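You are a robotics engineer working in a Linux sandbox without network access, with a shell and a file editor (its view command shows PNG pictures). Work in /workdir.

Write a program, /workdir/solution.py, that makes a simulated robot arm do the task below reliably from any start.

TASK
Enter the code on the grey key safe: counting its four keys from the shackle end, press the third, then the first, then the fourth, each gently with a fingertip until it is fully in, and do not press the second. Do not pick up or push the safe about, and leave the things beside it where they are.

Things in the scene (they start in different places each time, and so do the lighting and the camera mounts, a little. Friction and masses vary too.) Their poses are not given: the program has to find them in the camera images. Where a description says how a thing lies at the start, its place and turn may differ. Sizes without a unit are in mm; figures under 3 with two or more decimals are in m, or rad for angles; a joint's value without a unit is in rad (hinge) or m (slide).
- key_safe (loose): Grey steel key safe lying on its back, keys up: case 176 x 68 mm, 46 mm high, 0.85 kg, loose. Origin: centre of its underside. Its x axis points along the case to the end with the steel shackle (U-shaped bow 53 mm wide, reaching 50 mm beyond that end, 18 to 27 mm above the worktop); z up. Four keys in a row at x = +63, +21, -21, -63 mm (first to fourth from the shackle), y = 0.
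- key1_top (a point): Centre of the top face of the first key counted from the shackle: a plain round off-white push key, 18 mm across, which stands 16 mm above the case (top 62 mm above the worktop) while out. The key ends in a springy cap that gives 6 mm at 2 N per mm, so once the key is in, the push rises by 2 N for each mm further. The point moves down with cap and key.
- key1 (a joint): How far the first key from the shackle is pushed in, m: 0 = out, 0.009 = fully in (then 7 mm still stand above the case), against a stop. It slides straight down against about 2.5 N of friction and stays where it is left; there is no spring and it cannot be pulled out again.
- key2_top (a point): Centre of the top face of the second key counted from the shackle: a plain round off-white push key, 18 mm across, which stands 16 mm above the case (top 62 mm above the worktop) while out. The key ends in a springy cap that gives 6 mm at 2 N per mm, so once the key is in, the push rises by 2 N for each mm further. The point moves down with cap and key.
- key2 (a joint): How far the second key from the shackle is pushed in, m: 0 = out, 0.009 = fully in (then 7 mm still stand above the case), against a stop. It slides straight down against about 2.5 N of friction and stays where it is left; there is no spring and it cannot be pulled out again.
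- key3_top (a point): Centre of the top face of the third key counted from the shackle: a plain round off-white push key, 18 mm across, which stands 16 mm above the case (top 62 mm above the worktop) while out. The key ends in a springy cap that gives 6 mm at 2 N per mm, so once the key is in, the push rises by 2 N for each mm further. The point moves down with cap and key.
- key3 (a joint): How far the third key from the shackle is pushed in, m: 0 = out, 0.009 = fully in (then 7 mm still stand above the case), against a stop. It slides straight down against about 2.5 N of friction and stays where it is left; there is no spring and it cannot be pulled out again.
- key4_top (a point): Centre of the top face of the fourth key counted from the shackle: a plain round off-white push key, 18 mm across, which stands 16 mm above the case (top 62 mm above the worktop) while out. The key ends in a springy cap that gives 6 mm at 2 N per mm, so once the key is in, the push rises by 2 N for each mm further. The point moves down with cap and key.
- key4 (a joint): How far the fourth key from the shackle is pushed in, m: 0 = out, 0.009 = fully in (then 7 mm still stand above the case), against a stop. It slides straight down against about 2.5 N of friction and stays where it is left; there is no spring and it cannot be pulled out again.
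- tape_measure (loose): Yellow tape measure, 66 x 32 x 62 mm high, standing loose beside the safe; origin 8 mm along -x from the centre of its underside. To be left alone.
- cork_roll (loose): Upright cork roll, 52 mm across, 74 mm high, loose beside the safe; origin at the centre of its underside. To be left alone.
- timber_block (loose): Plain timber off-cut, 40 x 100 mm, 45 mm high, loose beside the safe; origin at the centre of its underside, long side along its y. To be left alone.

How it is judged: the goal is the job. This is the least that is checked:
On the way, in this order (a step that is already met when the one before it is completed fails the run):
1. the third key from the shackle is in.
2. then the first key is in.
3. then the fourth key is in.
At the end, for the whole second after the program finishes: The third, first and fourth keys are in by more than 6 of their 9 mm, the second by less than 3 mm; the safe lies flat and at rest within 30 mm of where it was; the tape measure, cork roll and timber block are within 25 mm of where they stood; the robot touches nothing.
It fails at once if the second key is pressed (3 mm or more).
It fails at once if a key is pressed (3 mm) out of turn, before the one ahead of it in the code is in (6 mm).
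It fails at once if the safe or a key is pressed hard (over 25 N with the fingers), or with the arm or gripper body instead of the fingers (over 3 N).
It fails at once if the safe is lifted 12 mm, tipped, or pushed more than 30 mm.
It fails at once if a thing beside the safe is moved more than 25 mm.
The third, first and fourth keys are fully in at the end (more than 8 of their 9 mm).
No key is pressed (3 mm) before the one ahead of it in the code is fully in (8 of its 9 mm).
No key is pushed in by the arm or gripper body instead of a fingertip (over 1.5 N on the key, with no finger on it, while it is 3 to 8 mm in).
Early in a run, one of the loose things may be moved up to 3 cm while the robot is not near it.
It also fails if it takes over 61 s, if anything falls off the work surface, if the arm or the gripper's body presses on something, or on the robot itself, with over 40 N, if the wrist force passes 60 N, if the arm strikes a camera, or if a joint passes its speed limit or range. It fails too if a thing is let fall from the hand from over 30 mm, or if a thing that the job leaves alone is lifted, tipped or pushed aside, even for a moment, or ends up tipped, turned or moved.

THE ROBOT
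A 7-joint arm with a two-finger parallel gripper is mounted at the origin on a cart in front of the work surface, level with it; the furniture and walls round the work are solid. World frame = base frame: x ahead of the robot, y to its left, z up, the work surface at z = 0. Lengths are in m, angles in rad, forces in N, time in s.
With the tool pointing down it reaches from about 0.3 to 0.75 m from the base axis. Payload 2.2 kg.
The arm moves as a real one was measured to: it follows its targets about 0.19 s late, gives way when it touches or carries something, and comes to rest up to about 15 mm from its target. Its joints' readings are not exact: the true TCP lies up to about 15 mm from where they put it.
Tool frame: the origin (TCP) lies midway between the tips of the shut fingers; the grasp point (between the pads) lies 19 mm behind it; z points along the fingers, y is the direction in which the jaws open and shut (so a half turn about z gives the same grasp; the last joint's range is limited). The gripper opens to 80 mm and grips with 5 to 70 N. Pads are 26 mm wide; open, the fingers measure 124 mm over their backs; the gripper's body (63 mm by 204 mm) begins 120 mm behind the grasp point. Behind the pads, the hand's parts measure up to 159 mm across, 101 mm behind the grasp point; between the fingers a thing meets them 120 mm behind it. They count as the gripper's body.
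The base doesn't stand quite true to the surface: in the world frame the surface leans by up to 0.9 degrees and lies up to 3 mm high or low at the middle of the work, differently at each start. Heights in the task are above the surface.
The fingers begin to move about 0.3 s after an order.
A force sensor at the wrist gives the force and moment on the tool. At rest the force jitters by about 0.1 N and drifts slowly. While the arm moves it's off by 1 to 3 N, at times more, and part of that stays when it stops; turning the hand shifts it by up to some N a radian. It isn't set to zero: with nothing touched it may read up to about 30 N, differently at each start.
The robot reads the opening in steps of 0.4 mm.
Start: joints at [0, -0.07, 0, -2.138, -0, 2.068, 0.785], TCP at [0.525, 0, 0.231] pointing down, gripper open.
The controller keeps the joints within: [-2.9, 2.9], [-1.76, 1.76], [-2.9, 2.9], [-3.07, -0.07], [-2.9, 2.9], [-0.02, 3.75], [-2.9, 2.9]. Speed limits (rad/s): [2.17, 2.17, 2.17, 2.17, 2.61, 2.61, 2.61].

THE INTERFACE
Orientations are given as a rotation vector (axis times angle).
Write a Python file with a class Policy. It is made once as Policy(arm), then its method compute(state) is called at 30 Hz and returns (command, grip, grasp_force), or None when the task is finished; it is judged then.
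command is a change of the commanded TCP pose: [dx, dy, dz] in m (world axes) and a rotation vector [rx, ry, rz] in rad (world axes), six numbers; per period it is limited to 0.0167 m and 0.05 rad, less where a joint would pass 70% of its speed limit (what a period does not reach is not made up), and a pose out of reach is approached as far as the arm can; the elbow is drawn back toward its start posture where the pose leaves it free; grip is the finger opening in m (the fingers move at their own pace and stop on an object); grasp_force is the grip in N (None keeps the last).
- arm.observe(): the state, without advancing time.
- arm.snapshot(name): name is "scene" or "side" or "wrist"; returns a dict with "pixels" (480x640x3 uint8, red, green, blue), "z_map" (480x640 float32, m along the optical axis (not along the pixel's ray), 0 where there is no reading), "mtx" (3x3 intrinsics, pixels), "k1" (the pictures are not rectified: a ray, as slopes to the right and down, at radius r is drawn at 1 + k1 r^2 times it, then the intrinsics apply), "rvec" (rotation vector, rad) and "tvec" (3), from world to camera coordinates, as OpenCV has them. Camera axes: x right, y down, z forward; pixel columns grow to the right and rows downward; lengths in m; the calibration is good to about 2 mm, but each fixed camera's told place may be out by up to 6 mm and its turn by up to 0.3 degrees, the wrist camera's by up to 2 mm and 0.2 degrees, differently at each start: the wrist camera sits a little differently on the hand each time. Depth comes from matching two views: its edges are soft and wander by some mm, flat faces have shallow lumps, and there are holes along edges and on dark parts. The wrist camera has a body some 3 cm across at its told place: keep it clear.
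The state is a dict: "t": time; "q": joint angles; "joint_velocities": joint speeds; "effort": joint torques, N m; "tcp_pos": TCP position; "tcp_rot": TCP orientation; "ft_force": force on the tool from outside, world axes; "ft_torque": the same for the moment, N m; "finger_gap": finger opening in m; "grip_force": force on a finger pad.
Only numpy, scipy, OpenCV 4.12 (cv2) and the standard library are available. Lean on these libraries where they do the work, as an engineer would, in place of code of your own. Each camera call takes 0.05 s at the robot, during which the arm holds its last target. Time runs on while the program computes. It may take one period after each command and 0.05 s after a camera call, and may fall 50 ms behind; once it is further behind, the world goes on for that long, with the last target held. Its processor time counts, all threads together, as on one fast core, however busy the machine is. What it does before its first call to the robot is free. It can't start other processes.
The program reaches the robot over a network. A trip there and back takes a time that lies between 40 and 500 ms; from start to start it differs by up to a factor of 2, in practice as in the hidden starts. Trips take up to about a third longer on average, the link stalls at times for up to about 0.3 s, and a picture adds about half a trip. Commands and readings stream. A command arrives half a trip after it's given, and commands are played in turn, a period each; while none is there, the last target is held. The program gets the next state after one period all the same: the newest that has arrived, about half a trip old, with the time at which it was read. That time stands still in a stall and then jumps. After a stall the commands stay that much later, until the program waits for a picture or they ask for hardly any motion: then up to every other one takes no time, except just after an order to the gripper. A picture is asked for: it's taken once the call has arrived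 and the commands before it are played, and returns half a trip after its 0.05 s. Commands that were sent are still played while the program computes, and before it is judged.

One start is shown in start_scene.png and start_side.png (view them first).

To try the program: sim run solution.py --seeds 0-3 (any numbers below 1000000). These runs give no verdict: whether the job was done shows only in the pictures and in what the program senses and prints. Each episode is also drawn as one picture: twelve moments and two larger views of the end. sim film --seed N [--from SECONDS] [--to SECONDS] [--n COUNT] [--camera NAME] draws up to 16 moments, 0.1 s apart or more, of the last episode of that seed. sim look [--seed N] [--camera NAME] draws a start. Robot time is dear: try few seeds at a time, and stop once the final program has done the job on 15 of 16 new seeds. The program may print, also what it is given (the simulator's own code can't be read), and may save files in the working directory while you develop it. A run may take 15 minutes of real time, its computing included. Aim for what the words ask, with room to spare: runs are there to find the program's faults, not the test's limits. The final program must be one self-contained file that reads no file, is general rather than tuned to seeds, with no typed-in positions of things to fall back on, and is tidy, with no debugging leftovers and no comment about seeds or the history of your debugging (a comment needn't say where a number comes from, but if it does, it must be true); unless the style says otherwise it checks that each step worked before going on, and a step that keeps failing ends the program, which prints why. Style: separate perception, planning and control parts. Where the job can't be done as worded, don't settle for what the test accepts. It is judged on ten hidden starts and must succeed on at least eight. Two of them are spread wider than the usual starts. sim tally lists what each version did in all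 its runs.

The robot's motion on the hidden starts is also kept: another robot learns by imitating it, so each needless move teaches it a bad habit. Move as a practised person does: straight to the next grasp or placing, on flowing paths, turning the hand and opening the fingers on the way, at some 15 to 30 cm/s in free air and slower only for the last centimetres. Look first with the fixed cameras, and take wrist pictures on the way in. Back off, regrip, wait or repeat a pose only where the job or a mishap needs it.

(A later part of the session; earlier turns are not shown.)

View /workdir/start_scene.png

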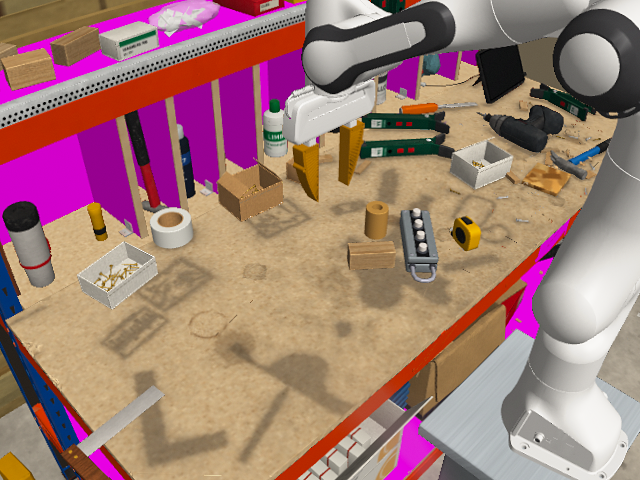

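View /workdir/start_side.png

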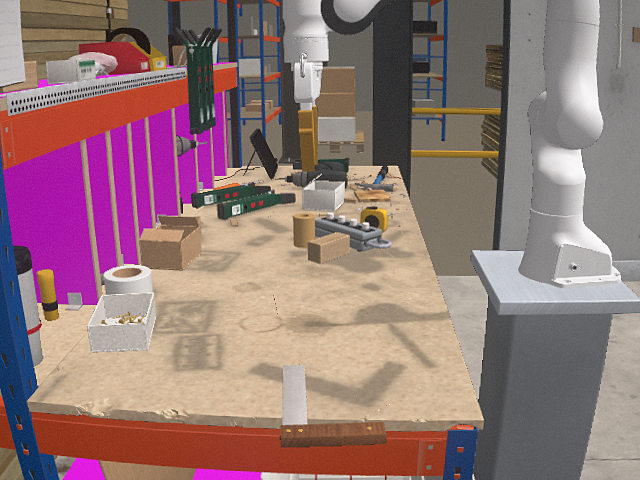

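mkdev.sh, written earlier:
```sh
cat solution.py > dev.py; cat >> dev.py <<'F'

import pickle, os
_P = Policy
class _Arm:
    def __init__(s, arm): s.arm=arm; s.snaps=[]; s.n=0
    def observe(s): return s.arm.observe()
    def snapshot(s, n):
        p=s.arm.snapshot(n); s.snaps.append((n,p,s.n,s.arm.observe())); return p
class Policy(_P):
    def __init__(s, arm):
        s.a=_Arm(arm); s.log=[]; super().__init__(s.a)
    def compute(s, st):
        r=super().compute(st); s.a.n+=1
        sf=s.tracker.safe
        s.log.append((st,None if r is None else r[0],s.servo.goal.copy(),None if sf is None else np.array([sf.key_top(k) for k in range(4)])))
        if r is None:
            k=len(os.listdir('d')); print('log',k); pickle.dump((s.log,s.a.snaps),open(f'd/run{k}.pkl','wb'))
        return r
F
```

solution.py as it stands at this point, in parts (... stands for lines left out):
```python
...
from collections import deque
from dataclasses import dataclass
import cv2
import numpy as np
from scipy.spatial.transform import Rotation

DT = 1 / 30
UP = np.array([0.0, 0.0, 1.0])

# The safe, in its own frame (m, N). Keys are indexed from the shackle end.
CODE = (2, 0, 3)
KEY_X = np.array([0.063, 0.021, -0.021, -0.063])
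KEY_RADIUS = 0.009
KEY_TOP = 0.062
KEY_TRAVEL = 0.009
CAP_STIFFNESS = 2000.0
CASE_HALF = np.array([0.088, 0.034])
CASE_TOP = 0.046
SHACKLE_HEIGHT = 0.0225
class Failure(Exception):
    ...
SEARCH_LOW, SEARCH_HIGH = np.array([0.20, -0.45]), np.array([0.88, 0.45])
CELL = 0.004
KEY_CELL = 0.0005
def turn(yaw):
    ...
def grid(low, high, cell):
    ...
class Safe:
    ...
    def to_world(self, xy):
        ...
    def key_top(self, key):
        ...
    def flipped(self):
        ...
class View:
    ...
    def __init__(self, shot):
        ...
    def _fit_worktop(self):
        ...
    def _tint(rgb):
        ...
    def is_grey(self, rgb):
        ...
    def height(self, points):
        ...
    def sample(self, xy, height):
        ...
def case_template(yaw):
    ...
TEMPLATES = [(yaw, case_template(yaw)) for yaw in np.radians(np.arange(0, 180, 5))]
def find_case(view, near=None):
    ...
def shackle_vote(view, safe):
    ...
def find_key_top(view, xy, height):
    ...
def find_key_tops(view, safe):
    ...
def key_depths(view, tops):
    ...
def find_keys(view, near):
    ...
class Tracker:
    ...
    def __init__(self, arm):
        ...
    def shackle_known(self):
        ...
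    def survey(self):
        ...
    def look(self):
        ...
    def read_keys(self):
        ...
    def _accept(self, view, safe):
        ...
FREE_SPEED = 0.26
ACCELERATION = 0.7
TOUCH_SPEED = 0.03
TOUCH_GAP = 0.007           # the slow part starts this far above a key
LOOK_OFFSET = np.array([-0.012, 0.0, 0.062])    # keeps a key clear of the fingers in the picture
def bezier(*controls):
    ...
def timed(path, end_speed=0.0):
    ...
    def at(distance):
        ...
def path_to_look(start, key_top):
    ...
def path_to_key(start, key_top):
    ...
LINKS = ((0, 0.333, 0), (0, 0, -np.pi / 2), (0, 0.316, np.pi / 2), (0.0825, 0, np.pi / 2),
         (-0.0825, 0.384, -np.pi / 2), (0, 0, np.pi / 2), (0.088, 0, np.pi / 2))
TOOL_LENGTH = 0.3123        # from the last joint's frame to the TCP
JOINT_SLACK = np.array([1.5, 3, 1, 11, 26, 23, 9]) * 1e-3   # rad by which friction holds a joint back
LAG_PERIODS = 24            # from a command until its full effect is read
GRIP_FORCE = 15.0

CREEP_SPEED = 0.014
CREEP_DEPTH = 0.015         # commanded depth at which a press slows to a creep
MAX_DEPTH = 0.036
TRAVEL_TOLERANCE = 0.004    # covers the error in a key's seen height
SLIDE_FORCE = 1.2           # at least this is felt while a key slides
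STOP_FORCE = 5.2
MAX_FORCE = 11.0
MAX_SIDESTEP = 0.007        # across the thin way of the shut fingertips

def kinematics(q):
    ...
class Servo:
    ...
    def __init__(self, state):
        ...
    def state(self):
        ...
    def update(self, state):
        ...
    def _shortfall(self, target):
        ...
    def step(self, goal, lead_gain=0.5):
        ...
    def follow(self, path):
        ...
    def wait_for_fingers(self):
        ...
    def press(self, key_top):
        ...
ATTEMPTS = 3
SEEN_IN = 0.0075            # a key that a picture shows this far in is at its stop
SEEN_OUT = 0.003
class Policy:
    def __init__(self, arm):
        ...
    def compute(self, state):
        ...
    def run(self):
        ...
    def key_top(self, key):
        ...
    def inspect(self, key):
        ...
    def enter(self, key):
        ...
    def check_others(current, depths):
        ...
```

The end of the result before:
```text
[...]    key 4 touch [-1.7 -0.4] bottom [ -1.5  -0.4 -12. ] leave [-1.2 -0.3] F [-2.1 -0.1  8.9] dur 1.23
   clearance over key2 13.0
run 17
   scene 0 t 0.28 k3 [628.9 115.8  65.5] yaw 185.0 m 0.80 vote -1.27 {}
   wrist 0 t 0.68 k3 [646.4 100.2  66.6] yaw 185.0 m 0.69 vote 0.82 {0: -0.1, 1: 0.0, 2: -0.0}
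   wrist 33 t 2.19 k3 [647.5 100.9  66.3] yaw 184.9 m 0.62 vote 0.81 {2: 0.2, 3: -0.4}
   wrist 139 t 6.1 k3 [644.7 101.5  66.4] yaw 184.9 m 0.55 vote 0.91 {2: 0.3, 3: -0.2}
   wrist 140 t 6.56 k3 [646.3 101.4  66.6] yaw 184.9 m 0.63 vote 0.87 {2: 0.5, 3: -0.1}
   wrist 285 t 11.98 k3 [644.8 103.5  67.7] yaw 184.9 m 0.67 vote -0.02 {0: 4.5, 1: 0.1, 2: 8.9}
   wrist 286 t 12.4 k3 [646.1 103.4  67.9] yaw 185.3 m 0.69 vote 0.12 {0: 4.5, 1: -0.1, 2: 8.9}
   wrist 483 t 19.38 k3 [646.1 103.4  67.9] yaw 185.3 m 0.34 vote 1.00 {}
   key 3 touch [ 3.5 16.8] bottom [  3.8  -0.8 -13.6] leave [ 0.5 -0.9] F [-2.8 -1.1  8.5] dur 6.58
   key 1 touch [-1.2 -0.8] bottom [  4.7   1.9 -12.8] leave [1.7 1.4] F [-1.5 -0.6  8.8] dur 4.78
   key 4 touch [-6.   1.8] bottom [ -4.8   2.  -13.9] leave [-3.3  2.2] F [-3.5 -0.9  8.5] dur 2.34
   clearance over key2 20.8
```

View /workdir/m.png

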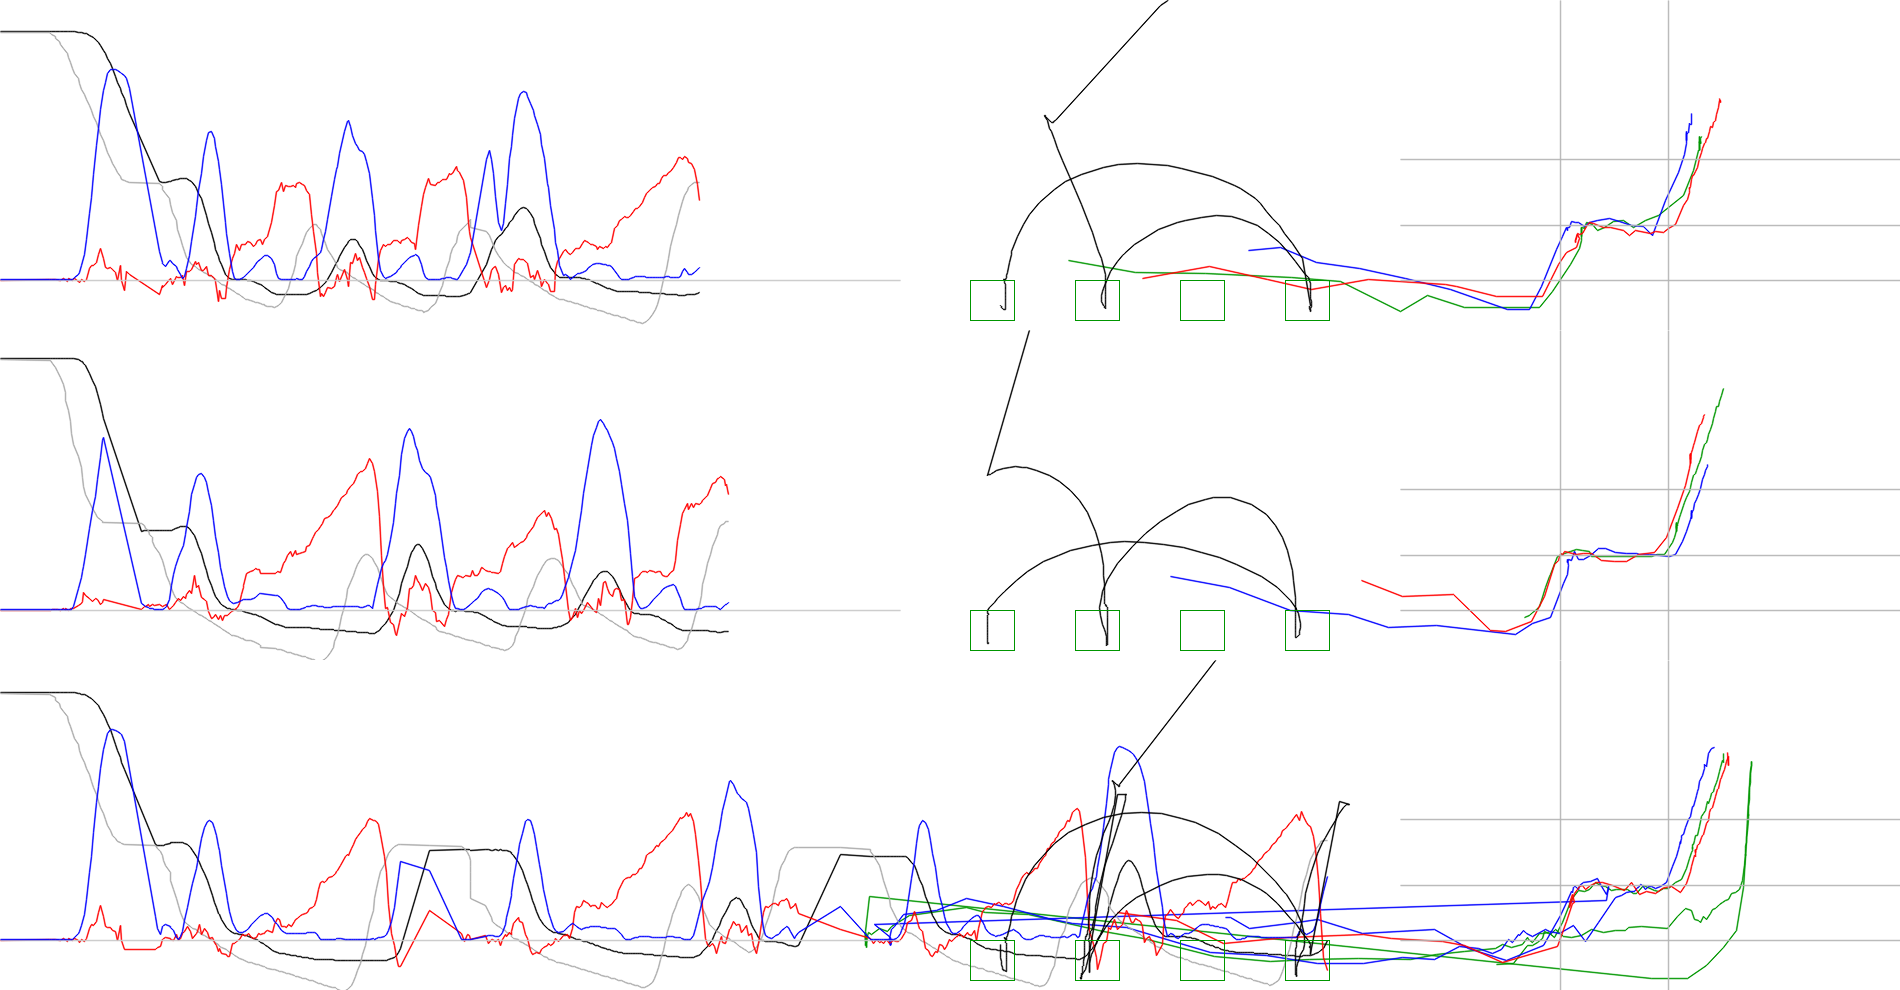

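```bash
cd /workdir; sed -i 's/^MAX_DEPTH = 0.036/MAX_DEPTH = 0.040/; s/^CODE = (2, 0, 3)/CODE = (2, 0, 3)            # third, first, fourth/' solution.py; sed -n '1,45p;185,330p;425,520p' solution.py; sim run solution.py --seeds 100-107
```

```text
"""Enter the code 3-1-4 on the key safe with the tips of the shut fingers.

Perception finds the safe with the fixed cameras and its keys with the wrist
camera, planning joins the keys with smooth paths, and control follows these
and presses each key until its stop is felt.
"""
from collections import deque
from dataclasses import dataclass

import cv2
import numpy as np
from scipy.spatial.transform import Rotation

DT = 1 / 30
UP = np.array([0.0, 0.0, 1.0])

# The safe, in its own frame (m, N). Keys are indexed from the shackle end.
CODE = (2, 0, 3)            # third, first, fourth
KEY_X = np.array([0.063, 0.021, -0.021, -0.063])
KEY_RADIUS = 0.009
KEY_TOP = 0.062
KEY_TRAVEL = 0.009
CAP_STIFFNESS = 2000.0
CASE_HALF = np.array([0.088, 0.034])
CASE_TOP = 0.046
SHACKLE_HEIGHT = 0.0225


class Failure(Exception):
    """A step that cannot be completed."""


# ---------------------------------------------------------------- perception

SEARCH_LOW, SEARCH_HIGH = np.array([0.20, -0.45]), np.array([0.88, 0.45])
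CELL = 0.004
KEY_CELL = 0.0005


def turn(yaw):
    c, s = np.cos(yaw), np.sin(yaw)
    return np.array([[c, -s], [s, c]])


def grid(low, high, cell):
            steel = view.is_grey(rgb)[clear].mean()
            vote += end * clear.mean() * np.clip(steel / 0.06 - 1, -1, 1)
    return vote


def find_key_top(view, xy, height):
    """Centre of the white key top near xy in a wrist view, or None."""
    reach = 2.9 * KEY_RADIUS
    cells = grid(xy - reach, xy + reach, KEY_CELL)
    rgb, points, inside = view.sample(cells, height)
    hidden = ~inside | (view.height(points) > KEY_TOP + 0.015)
    white = np.where(hidden, 0, rgb.min(axis=-1)).astype(np.float32)
    white = (white / max(np.percentile(white, 98), 1.0)) ** 2

    # The key's side shows towards the camera, so the far rim fixes the top.
    offset = grid((-0.012, -0.012), (0.012, 0.012), KEY_CELL)
    radius = np.linalg.norm(offset, axis=-1)
    disc = radius <= KEY_RADIUS
    rim = ~disc & (radius <= 0.012)
    rim = rim * np.where(offset @ (xy - view.origin[:2]) > 0, 1.0, 0.3)
    template = (disc / disc.sum() - rim / rim.sum()).astype(np.float32)
    _, score, _, (j, i) = cv2.minMaxLoc(cv2.matchTemplate(white, template, cv2.TM_CCORR))

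    window = np.s_[i:i + len(disc), j:j + len(disc)]
    heights = view.height(points[window][radius <= 0.5 * KEY_RADIUS])
    heights = heights[np.isfinite(heights)]
    if score < 0.5 or hidden[window][disc].mean() > 0.05 or len(heights) < 50:
        return None
    top = np.median(heights)
    if not CASE_TOP + 0.002 < top < KEY_TOP + 0.006:
        return None
    centre = cells[window][len(disc) // 2, len(disc) // 2]
    centre = np.r_[centre, view.plane @ np.r_[centre, 1.0] + height]
    eye = view.height(view.origin)
    return view.origin + (centre - view.origin) * (eye - top) / (eye - height)


def find_key_tops(view, safe):
    """The tops of those keys that show near where `safe` puts them."""
    tops = {key: find_key_top(view, safe.key_top(key)[:2], KEY_TOP - KEY_TRAVEL / 3)
            for key in range(len(KEY_X))}
    return {key: top for key, top in tops.items() if top is not None}


def key_depths(view, tops):
    return {key: KEY_TOP - view.height(top) for key, top in tops.items()}


def find_keys(view, near):
    """Refine the safe's pose from the key tops in a wrist view.

    Returns the safe and how far each visible key is in. The latter is empty
    if no row of keys is recognised; the pose is then coarse, or None.
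    """
    safe, match = find_case(view, near)
    if match < 0.35:
        return None, {}
    tops = find_key_tops(view, safe)
    if len(tops) < 2:
        return safe, {}
    along = KEY_X[list(tops)]
    seen = np.array(list(tops.values()))[:, :2]
    axis = np.polyfit(along, seen, 1)[0]
    axis /= np.linalg.norm(axis)
    centres = seen - np.outer(along, axis)
    if np.ptp(centres, axis=0).max() > 0.004:
        return safe, {}
    safe = Safe(centres.mean(axis=0), np.arctan2(axis[1], axis[0]), view.plane)
    return safe, key_depths(view, tops)


class Tracker:
    """Keeps the best estimate of the safe's pose from the pictures so far."""

    def __init__(self, arm):
        self.arm = arm
        self.safe = None
        self.support = 0.0      # summed votes for the shackle's end

    @property
    def shackle_known(self):
        return self.support > 0.4

    def survey(self):
        """Find the safe on the worktop, then place it in the arm's own frame."""
        for camera in ("scene", "wrist", "side"):
            view = View(self.arm.snapshot(camera))
            safe, match = find_case(view)
            if match > 0.42:
                self._accept(view, safe)
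                self.look()
                return
        raise Failure("no camera shows the safe")

    def look(self):
        """Refine the pose with a wrist picture; return how far each key seen is in."""
        view = View(self.arm.snapshot("wrist"))
        safe, depths = find_keys(view, self.safe)
        if safe is not None and self._accept(view, safe):
            depths = {len(KEY_X) - 1 - key: depth for key, depth in depths.items()}
        return depths

    def read_keys(self):
        """How far each key in a wrist picture is in, the pose being known."""
        view = View(self.arm.snapshot("wrist"))
        return key_depths(view, find_key_tops(view, self.safe))

    def _accept(self, view, safe):
        """Adopt a pose; return whether it had to be turned end for end."""
        support = self.support + shackle_vote(view, safe)
        self.safe = safe.flipped() if support < 0 else safe
        self.support = abs(support)
        return support < 0


# ------------------------------------------------------------------ planning

FREE_SPEED = 0.26
ACCELERATION = 0.7
TOUCH_SPEED = 0.03
TOUCH_GAP = 0.007           # the slow part starts this far above a key
LOOK_OFFSET = np.array([-0.012, 0.0, 0.062])    # keeps a key clear of the fingers in the picture


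def bezier(*controls):
    u = np.linspace(0, 1, 80)[:, None]
    a, b, c, d = controls
    return (1 - u) ** 3 * a + 3 * u * (1 - u) ** 2 * b + 3 * u ** 2 * (1 - u) * c + u ** 3 * d


def timed(path, end_speed=0.0):
    """Sample a path once a period, within the speed and acceleration limits."""
    arc = np.r_[0, np.cumsum(np.linalg.norm(np.diff(path, axis=0), axis=1))]
    s, ds = np.linspace(0, max(arc[-1], 1e-4), 120, retstep=True)

    def at(distance):
        return np.column_stack([np.interp(distance, arc, column) for column in path.T])

    bend = np.linalg.norm(np.gradient(np.gradient(at(s), ds, axis=0), ds, axis=0), axis=1)
    limit = np.minimum(FREE_SPEED ** 2, 1.5 * ACCELERATION / np.maximum(bend, 1e-6))
    limit[0], limit[-1] = 0.0, end_speed ** 2
    speed = np.sqrt(np.min(limit + 2 * ACCELERATION * np.abs(s[:, None] - s), axis=1))
    time = np.r_[0, np.cumsum(2 * ds / (speed[1:] + speed[:-1]))]
    ticks = np.linspace(0, time[-1], int(np.ceil(time[-1] / DT)) + 1)[1:]
    return at(np.interp(ticks, time, s))

    def step(self, goal, lead_gain=0.5):
        change = lead_gain * (self._shortfall(goal + self.lead) - self.lead)
        move = goal - self.goal + change
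        self.goal, self.lead = goal, self.lead + change
        return np.r_[move, np.zeros(3)]

    def follow(self, path):
        for goal in path:
            yield self.step(goal)

    def wait_for_fingers(self):
        """Make sure that the fingers will be shut by the time they reach a key."""
        for _ in range(round(3.0 / DT)):
            if self.state["finger_gap"] < 0.04:
                return
            yield self.step(self.goal)
        raise Failure("the fingers do not shut")

    def press(self, key_top):
        """Push down on a key; return whether it was felt to slide to its stop."""
        free = [s["ft_force"][2] for s in self.states if s["tcp_pos"][2] > key_top[2] + TOUCH_GAP]
        zero = np.median(free) if free else self.state["ft_force"][2]
        sliding = []
        while key_top[2] - self.goal[2] < MAX_DEPTH:
            force = (self.states[-1]["ft_force"][2] + self.states[-2]["ft_force"][2]) / 2 - zero
            offset = self.state["tcp_pos"] - key_top
            travel = -offset[2] - force / CAP_STIFFNESS
            if force > MAX_FORCE:
                return False
            if 0.002 < travel < KEY_TRAVEL:
                sliding.append(force)
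            if force > STOP_FORCE and travel > KEY_TRAVEL - TRAVEL_TOLERANCE:
                slid = bool(sliding) and np.median(sliding) > SLIDE_FORCE
                on_key = travel < KEY_TRAVEL + TRAVEL_TOLERANCE and abs(offset[1]) < MAX_SIDESTEP
                return slid and on_key
            speed = TOUCH_SPEED if key_top[2] - self.goal[2] < CREEP_DEPTH else CREEP_SPEED
            yield self.step(self.goal - speed * DT * UP, lead_gain=0.0)
        return False


# ------------------------------------------------------------------ the task

ATTEMPTS = 3
SEEN_IN = 0.0075            # a key that a picture shows this far in is at its stop
SEEN_OUT = 0.003


class Policy:
    def __init__(self, arm):
        self.arm = arm
        self.tracker = Tracker(arm)
        self.servo = Servo(arm.observe())
        self.steps = self.run()

    def compute(self, state):
        self.servo.update(state)
        command = next(self.steps, None)
        return None if command is None else (command, 0.0, GRIP_FORCE)

    def run(self):
        try:
            self.tracker.survey()
            yield from self.inspect(CODE[0])
            yield from self.servo.wait_for_fingers()
            for key in CODE:
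                yield from self.enter(key)
            print("The code is entered.")
        except Failure as failure:
            print(f"Stopped: {failure}.")

    def key_top(self, key):
        return self.tracker.safe.key_top(key)

    def inspect(self, key):
        """Look at the keys from above this one; return how far those seen are in."""
        extra = 0.0
        for _ in range(ATTEMPTS + 1):
            expected = self.key_top(key)
            yield from self.servo.follow(path_to_look(self.servo.goal, expected + extra * UP))
            depths = self.tracker.look()
            self.servo.update(self.arm.observe())
            if key in depths and self.tracker.shackle_known:
                return depths
            if np.linalg.norm(self.key_top(key) - expected) < 0.01:
                extra += 0.05
        raise Failure(f"key {key + 1} cannot be made out in the wrist pictures")

    def enter(self, key):
        """Press a key until it is felt or seen to be fully in.

        The hand lifts for a picture only if in doubt, and after the last key.
        """
        for _ in range(ATTEMPTS):
            top = self.key_top(key)
            yield from self.servo.follow(path_to_key(self.servo.goal, top))
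            felt = yield from self.servo.press(top)
seed 100: ran (12.6 s)
  peaks (forces smoothed over 0.04 s; joint_speed as a share of its limit): {'wrist_N': 8.62, 'joint_speed': 0.39}
  printed:
    Key 3: stop felt.
    Key 1: stop felt.
    Key 4: stop felt.
    Seen in, mm: {2: 0.2, 3: 9.1, 4: 9.1}
    The code is entered.
seed 101: ran (12.52 s)
  peaks (forces smoothed over 0.04 s; joint_speed as a share of its limit): {'wrist_N': 8.75, 'joint_speed': 0.3}
  printed:
    Key 3: stop felt.
    Key 1: stop felt.
    Key 4: stop felt.
    Seen in, mm: {1: 8.9, 2: -0.2, 3: 8.9, 4: 8.9}
    The code is entered.
seed 102: ran (11.92 s)
  peaks (forces smoothed over 0.04 s; joint_speed as a share of its limit): {'wrist_N': 10.07, 'joint_speed': 0.23}
  printed:
    Key 3: stop felt.
    Key 1: stop felt.
    Key 4: stop felt.
    Seen in, mm: {1: 9.0, 2: 0.0, 3: 9.0, 4: 9.0}
    The code is entered.
seed 103: ran (12.89 s)
  peaks (forces smoothed over 0.04 s; joint_speed as a share of its limit): {'wrist_N': 8.7, 'joint_speed': 0.36}
  printed:
    Key 3: stop felt.
    Key 1: stop felt.
    Key 4: stop felt.
    Seen in, mm: {2: 0.6, 3: 9.4, 4: 9.3}
    The code is entered.
seed 104: ran (13.07 s)
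  peaks (forces smoothed over 0.04 s; joint_speed as a share of its limit): {'wrist_N': 8.43, 'joint_speed': 0.33}
  printed:
    Key 3: stop felt.
    Key 1: stop felt.
    Key 4: stop felt.
    Seen in, mm: {1: 9.2, 2: 0.1, 3: 9.4, 4: 9.4}
    The code is entered.
seed 105: ran (12.61 s)
  peaks (forces smoothed over 0.04 s; joint_speed as a share of its limit): {'wrist_N': 8.06, 'joint_speed': 0.21}
  printed:
    Key 3: stop felt.
    Key 1: stop felt.
    Key 4: stop felt.
    Seen in, mm: {1: 9.0, 2: 0.0, 3: 9.1, 4: 9.1}
    The code is entered.
seed 106: ran (12.89 s)
  peaks (forces smoothed over 0.04 s; joint_speed as a share of its limit): {'wrist_N': 9.05, 'joint_speed': 0.43}
  printed:
    Key 3: stop felt.
    Key 1: stop felt.
    Key 4: stop felt.
    Seen in, mm: {4: 8.9}
    The code is entered.
seed 107: ran (12.41 s)
  peaks (forces smoothed over 0.04 s; joint_speed as a share of its limit): {'wrist_N': 8.72, 'joint_speed': 0.36}
  printed:
    Key 3: stop felt.
    Key 1: stop felt.
    Key 4: stop felt.
    Seen in, mm: {1: 8.9, 2: 0.2, 3: 9.0, 4: 9.1}
    The code is entered.
seed 100 drawn, picture: /workdir/pics/film_26_100.png
seed 101 drawn, picture: /workdir/pics/film_26_101.png
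seed 102 drawn, picture: /workdir/pics/film_26_102.png
seed 103 drawn, picture: /workdir/pics/film_26_103.png
seed 104 drawn, picture: /workdir/pics/film_26_104.png
seed 105 drawn, picture: /workdir/pics/film_26_105.png
seed 106 drawn, picture: /workdir/pics/film_26_106.png
seed 107 drawn, picture: /workdir/pics/film_26_107.png
8 run
```

```bash
cd /workdir; sim run solution.py --seeds 108-115 | grep -v "stop felt"; python3 - <<'E'
import cv2,glob,numpy as np
for n,rg in enumerate((range(100,108),range(108,116))):
  t=[]
  for s in rg:
    im=cv2.imread(glob.glob(f'pics/film_*_{s}.png')[0]);z=lambda a:cv2.resize(a,(300,225),interpolation=cv2.INTER_CUBIC)
    side=cv2.resize(im[675+175:675+325,600+170:600+430],(780,450),interpolation=cv2.INTER_CUBIC)[:,60:720]
    c=np.hstack([np.vstack([z(im[65:185,70:230]),z(im[450+65:450+185,970:1130])]),side]);cv2.putText(c,str(s),(305,25),0,.8,(0,0,255),2);t.append(c)
  cv2.imwrite(f'e{n}.png',np.vstack([np.hstack(t[i:i+2]) for i in range(0,8,2)]))
E
```

View /workdir/e0.png

View /workdir/e1.png

```text
seed 108: ran (12.77 s)
  peaks (forces smoothed over 0.04 s; joint_speed as a share of its limit): {'wrist_N': 9.86, 'joint_speed': 0.39}
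  printed:
    Seen in, mm: {4: 9.2}
    The code is entered.
seed 109: ran (13.27 s)
  peaks (forces smoothed over 0.04 s; joint_speed as a share of its limit): {'wrist_N': 8.04, 'joint_speed': 0.21}
  printed:
    Key 1: stop not felt.
    Seen in, mm: {1: 9.6}
    Seen in, mm: {1: 9.7, 2: 0.6, 3: 9.4, 4: 9.6}
    The code is entered.
seed 110: ran (12.22 s)
  peaks (forces smoothed over 0.04 s; joint_speed as a share of its limit): {'wrist_N': 8.69, 'joint_speed': 0.31}
  printed:
    Seen in, mm: {1: 9.1, 2: 0.2, 3: 9.1, 4: 9.2}
    The code is entered.
seed 111: ran (11.69 s)
  peaks (forces smoothed over 0.04 s; joint_speed as a share of its limit): {'wrist_N': 8.54, 'joint_speed': 0.21}
  printed:
    Seen in, mm: {1: 9.2, 2: 0.1, 3: 9.2, 4: 9.2}
    The code is entered.
seed 112: ran (11.78 s)
  peaks (forces smoothed over 0.04 s; joint_speed as a share of its limit): {'wrist_N': 8.18, 'joint_speed': 0.34}
  printed:
    Seen in, mm: {1: 9.4, 2: -0.1, 3: 9.3, 4: 9.1}
    The code is entered.
seed 113: ran (12.09 s)
  peaks (forces smoothed over 0.04 s; joint_speed as a share of its limit): {'wrist_N': 9.4, 'joint_speed': 0.35}
  printed:
    Seen in, mm: {4: 9.5}
    The code is entered.
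seed 114: ran (12.62 s)
  peaks (forces smoothed over 0.04 s; joint_speed as a share of its limit): {'wrist_N': 8.93, 'joint_speed': 0.22}
  printed:
    Seen in, mm: {1: 9.4, 2: 0.1, 3: 9.3, 4: 9.2}
    The code is entered.
seed 115: ran (10.94 s)
  peaks (forces smoothed over 0.04 s; joint_speed as a share of its limit): {'wrist_N': 8.42, 'joint_speed': 0.31}
  printed:
    Seen in, mm: {1: 9.2, 2: 0.2, 3: 9.3, 4: 9.2}
    The code is entered.
seed 108 drawn, picture: /workdir/pics/film_34_108.png
seed 109 drawn, picture: /workdir/pics/film_34_109.png
seed 110 drawn, picture: /workdir/pics/film_34_110.png
seed 111 drawn, picture: /workdir/pics/film_34_111.png
seed 112 drawn, picture: /workdir/pics/film_34_112.png
seed 113 drawn, picture: /workdir/pics/film_34_113.png
seed 114 drawn, picture: /workdir/pics/film_34_114.png
seed 115 drawn, picture: /workdir/pics/film_34_115.png
8 run
```

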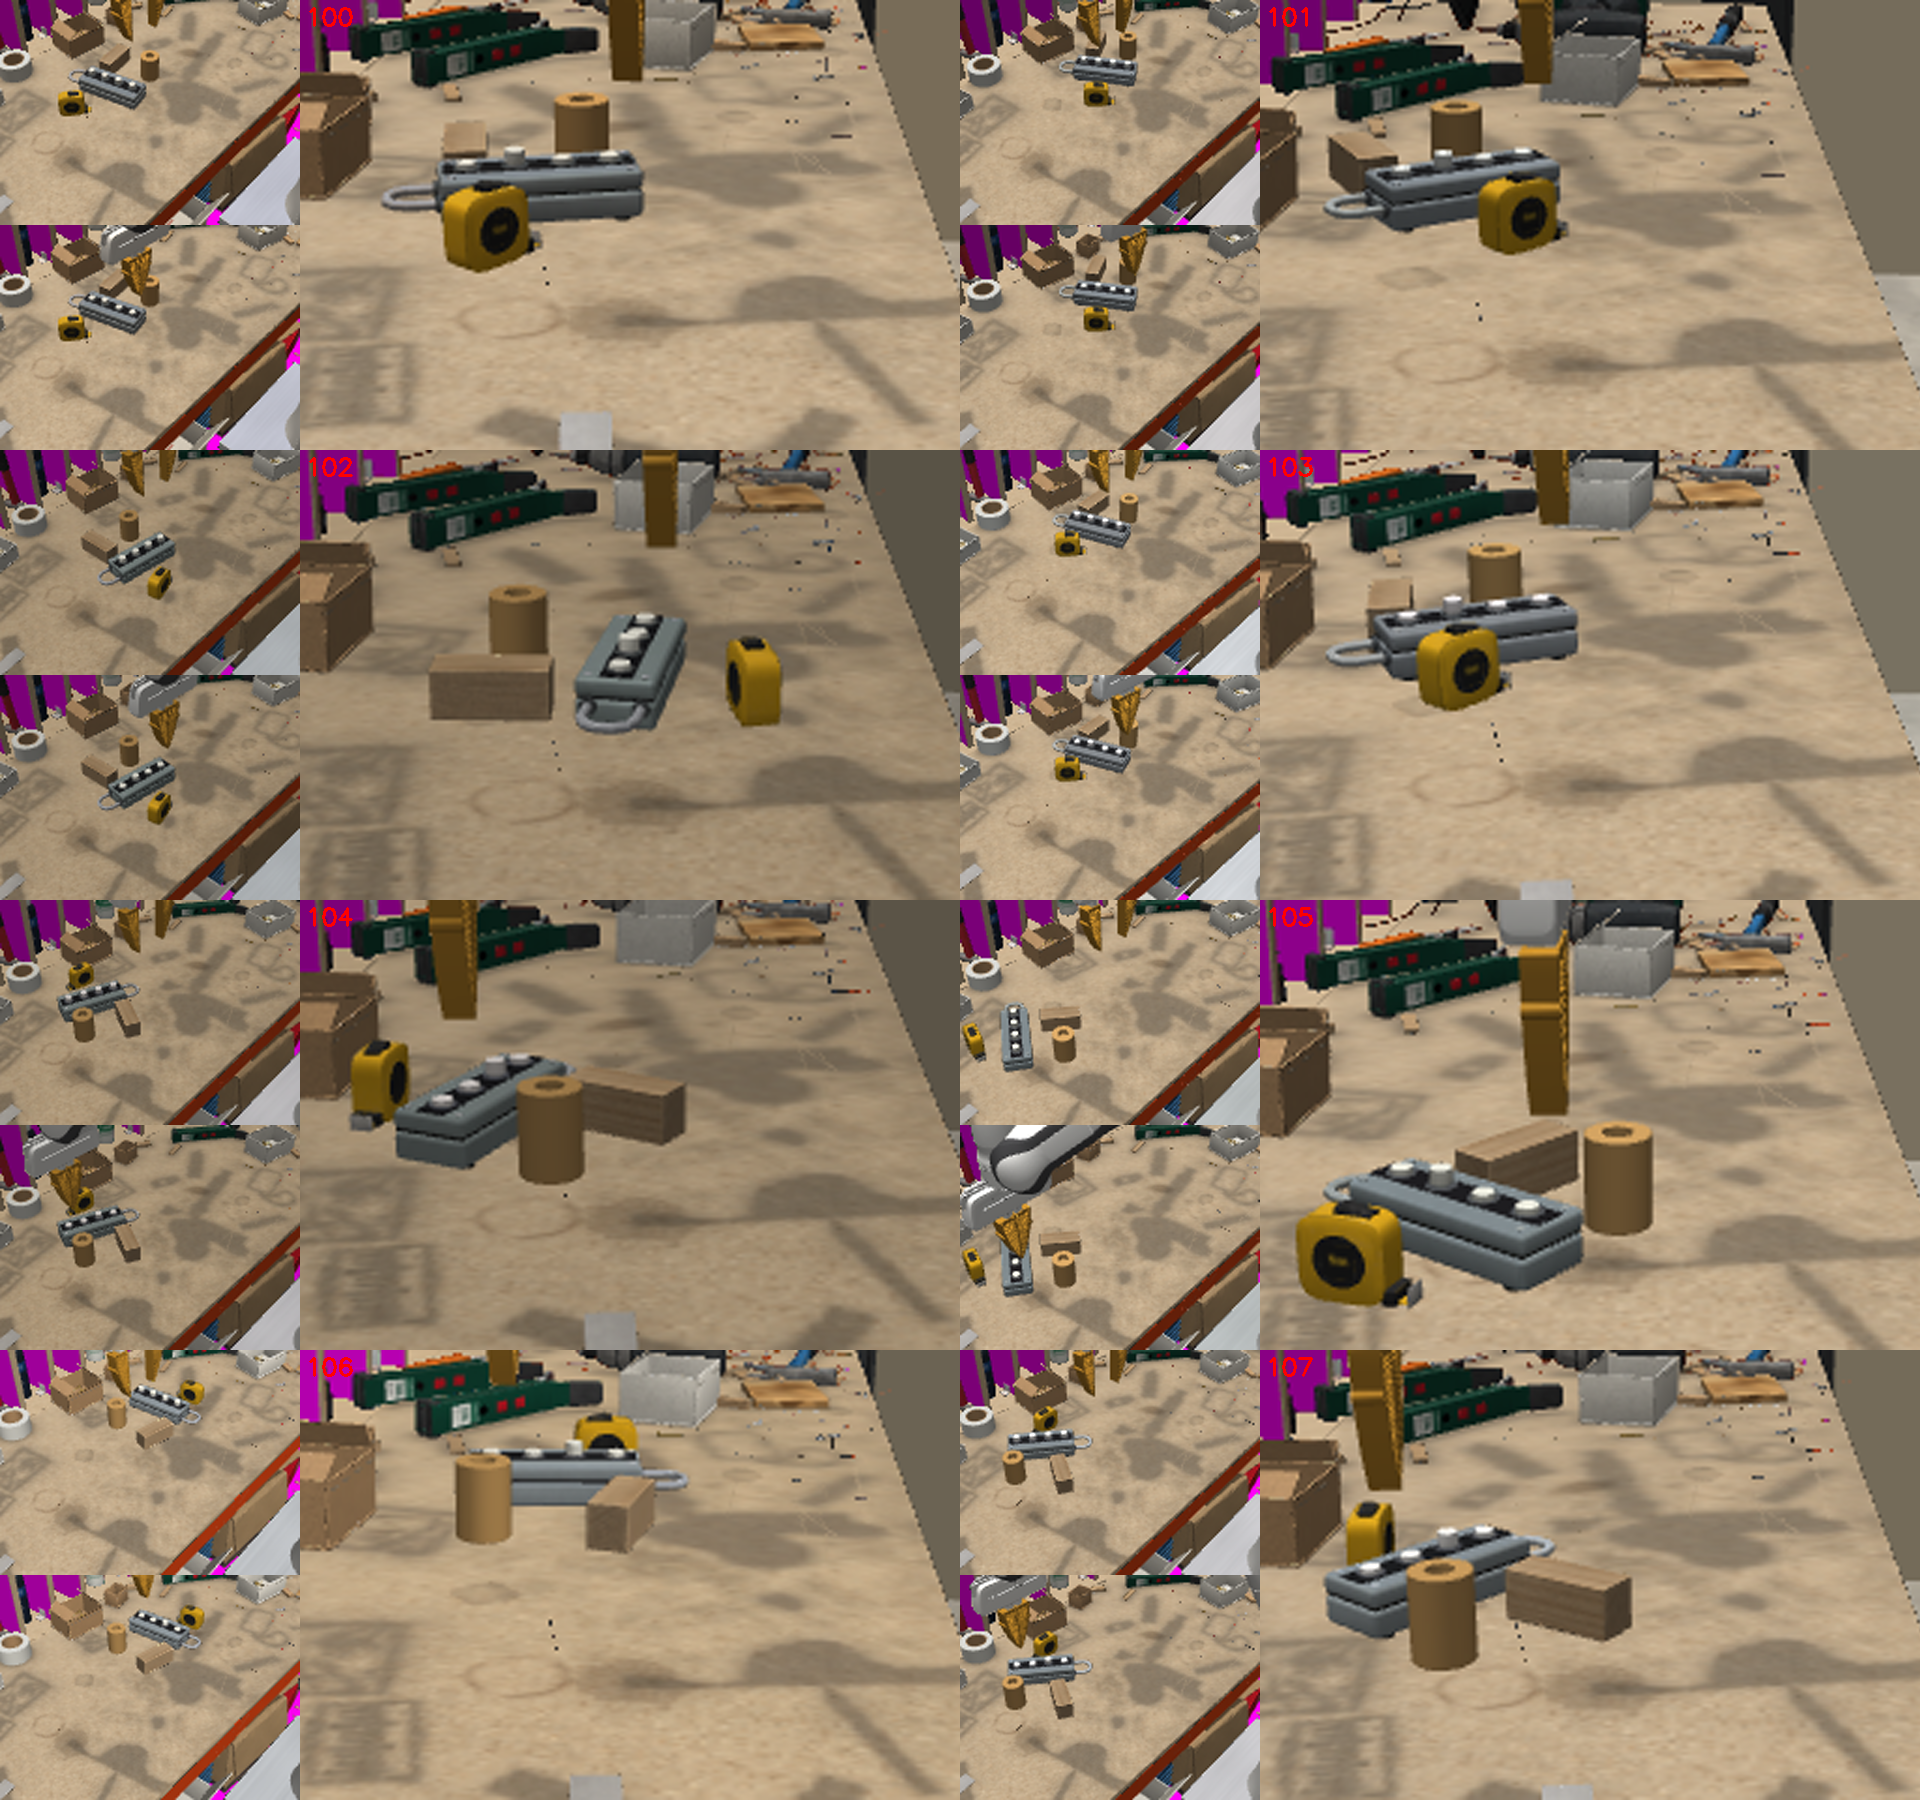

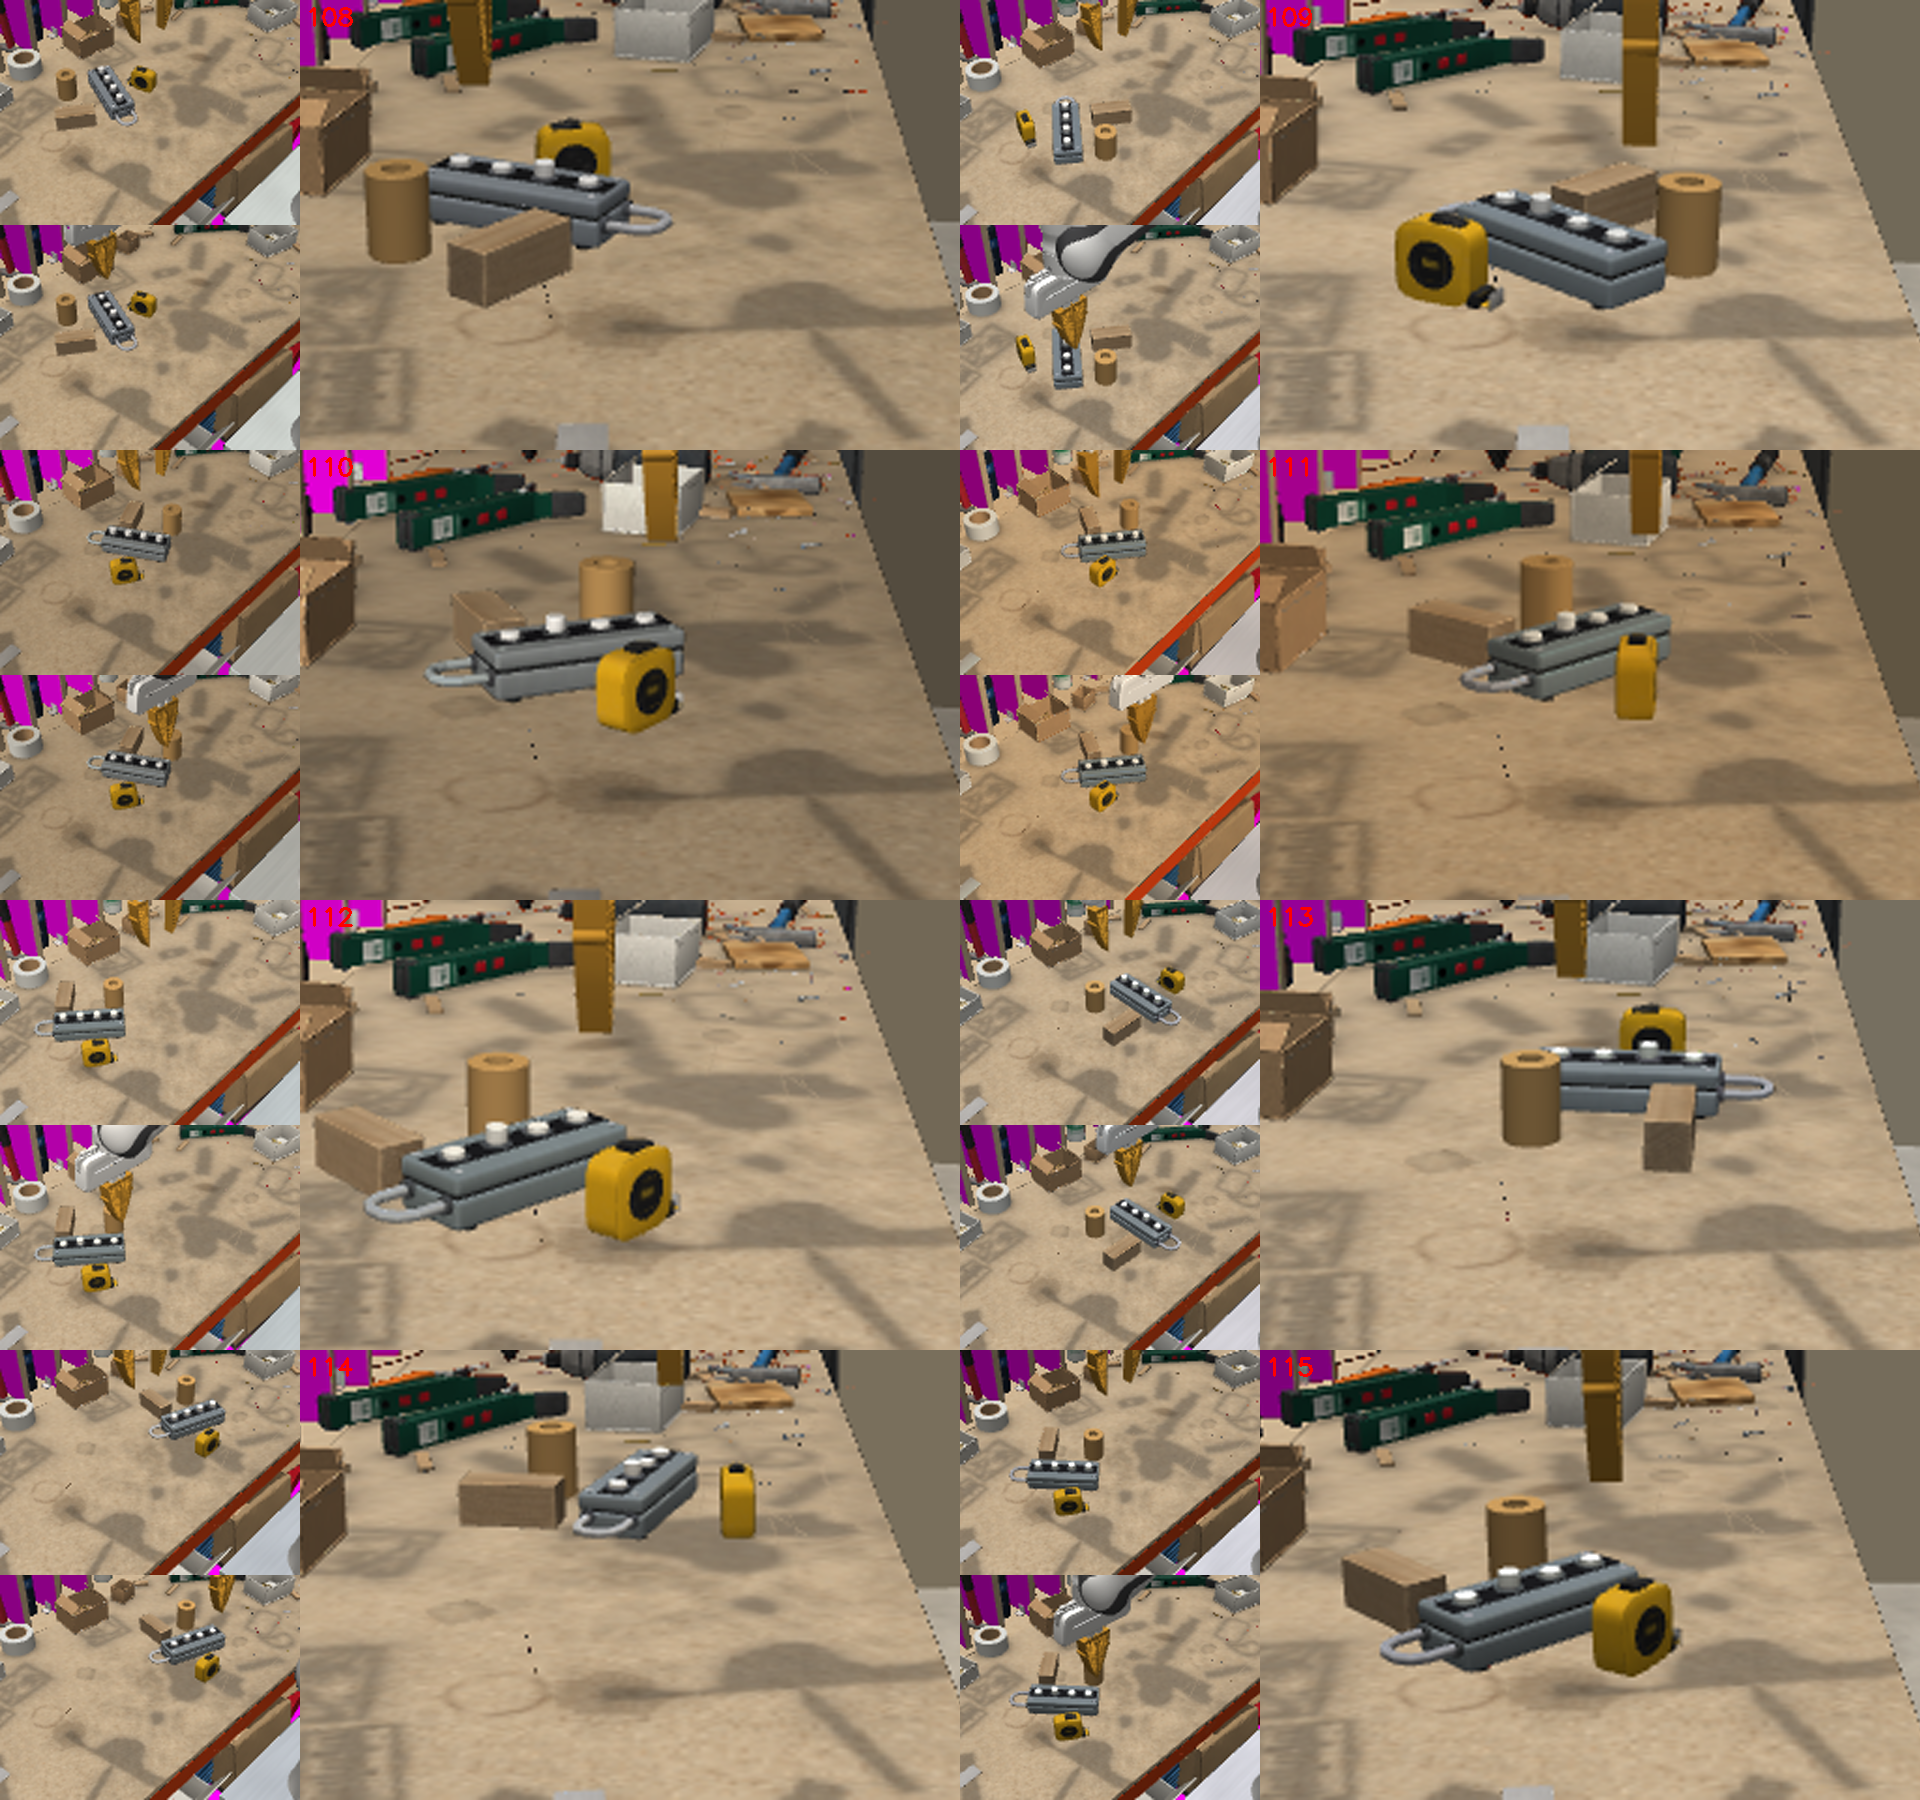

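```bash
cd /workdir; sim tally; rm -rf d __pycache__ dev.py f1.py f-1.py f3.py fit*.py t.py t[2-6].py v.py v[23].py an.py kin.py probe.py mkdev.sh m.png m2.png e0.png e1.png; ls; grep -n -i "seed\|open(\|pickle" solution.py
```

```text
version 1, probe.py: 3 runs, on seeds 1-3; peak wrist force 2 N, highest fall 0 mm, largest shift of a thing to be left alone 0 mm
version 2, dev.py: 3 runs, on seeds 10-12; peak wrist force 10 N, highest fall 0 mm, largest shift of a thing to be left alone 0 mm
version 3, dev.py: 4 runs, on seeds 10,12-13,17; peak wrist force 18 N, highest fall 0 mm, largest shift of a thing to be left alone 0 mm
version 4, dev.py: 5 runs, on seeds 17,30-33; peak wrist force 10 N, highest fall 0 mm, largest shift of a thing to be left alone 0 mm
version 5, f1.py: 1 runs, on seeds 32; peak wrist force 9 N, highest fall 0 mm, largest shift of a thing to be left alone 0 mm
version 6, f-1.py: 1 runs, on seeds 11; peak wrist force 10 N, highest fall 0 mm, largest shift of a thing to be left alone 0 mm
version 7, f3.py: 1 runs, on seeds 32; peak wrist force 9 N, highest fall 0 mm, largest shift of a thing to be left alone 0 mm
version 8, solution.py as it stands: 16 runs, on seeds 100-115; peak wrist force 10 N, highest fall 0 mm, largest shift of a thing to be left alone 0 mm
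pics
solution.py
start_scene.png
start_side.png
```

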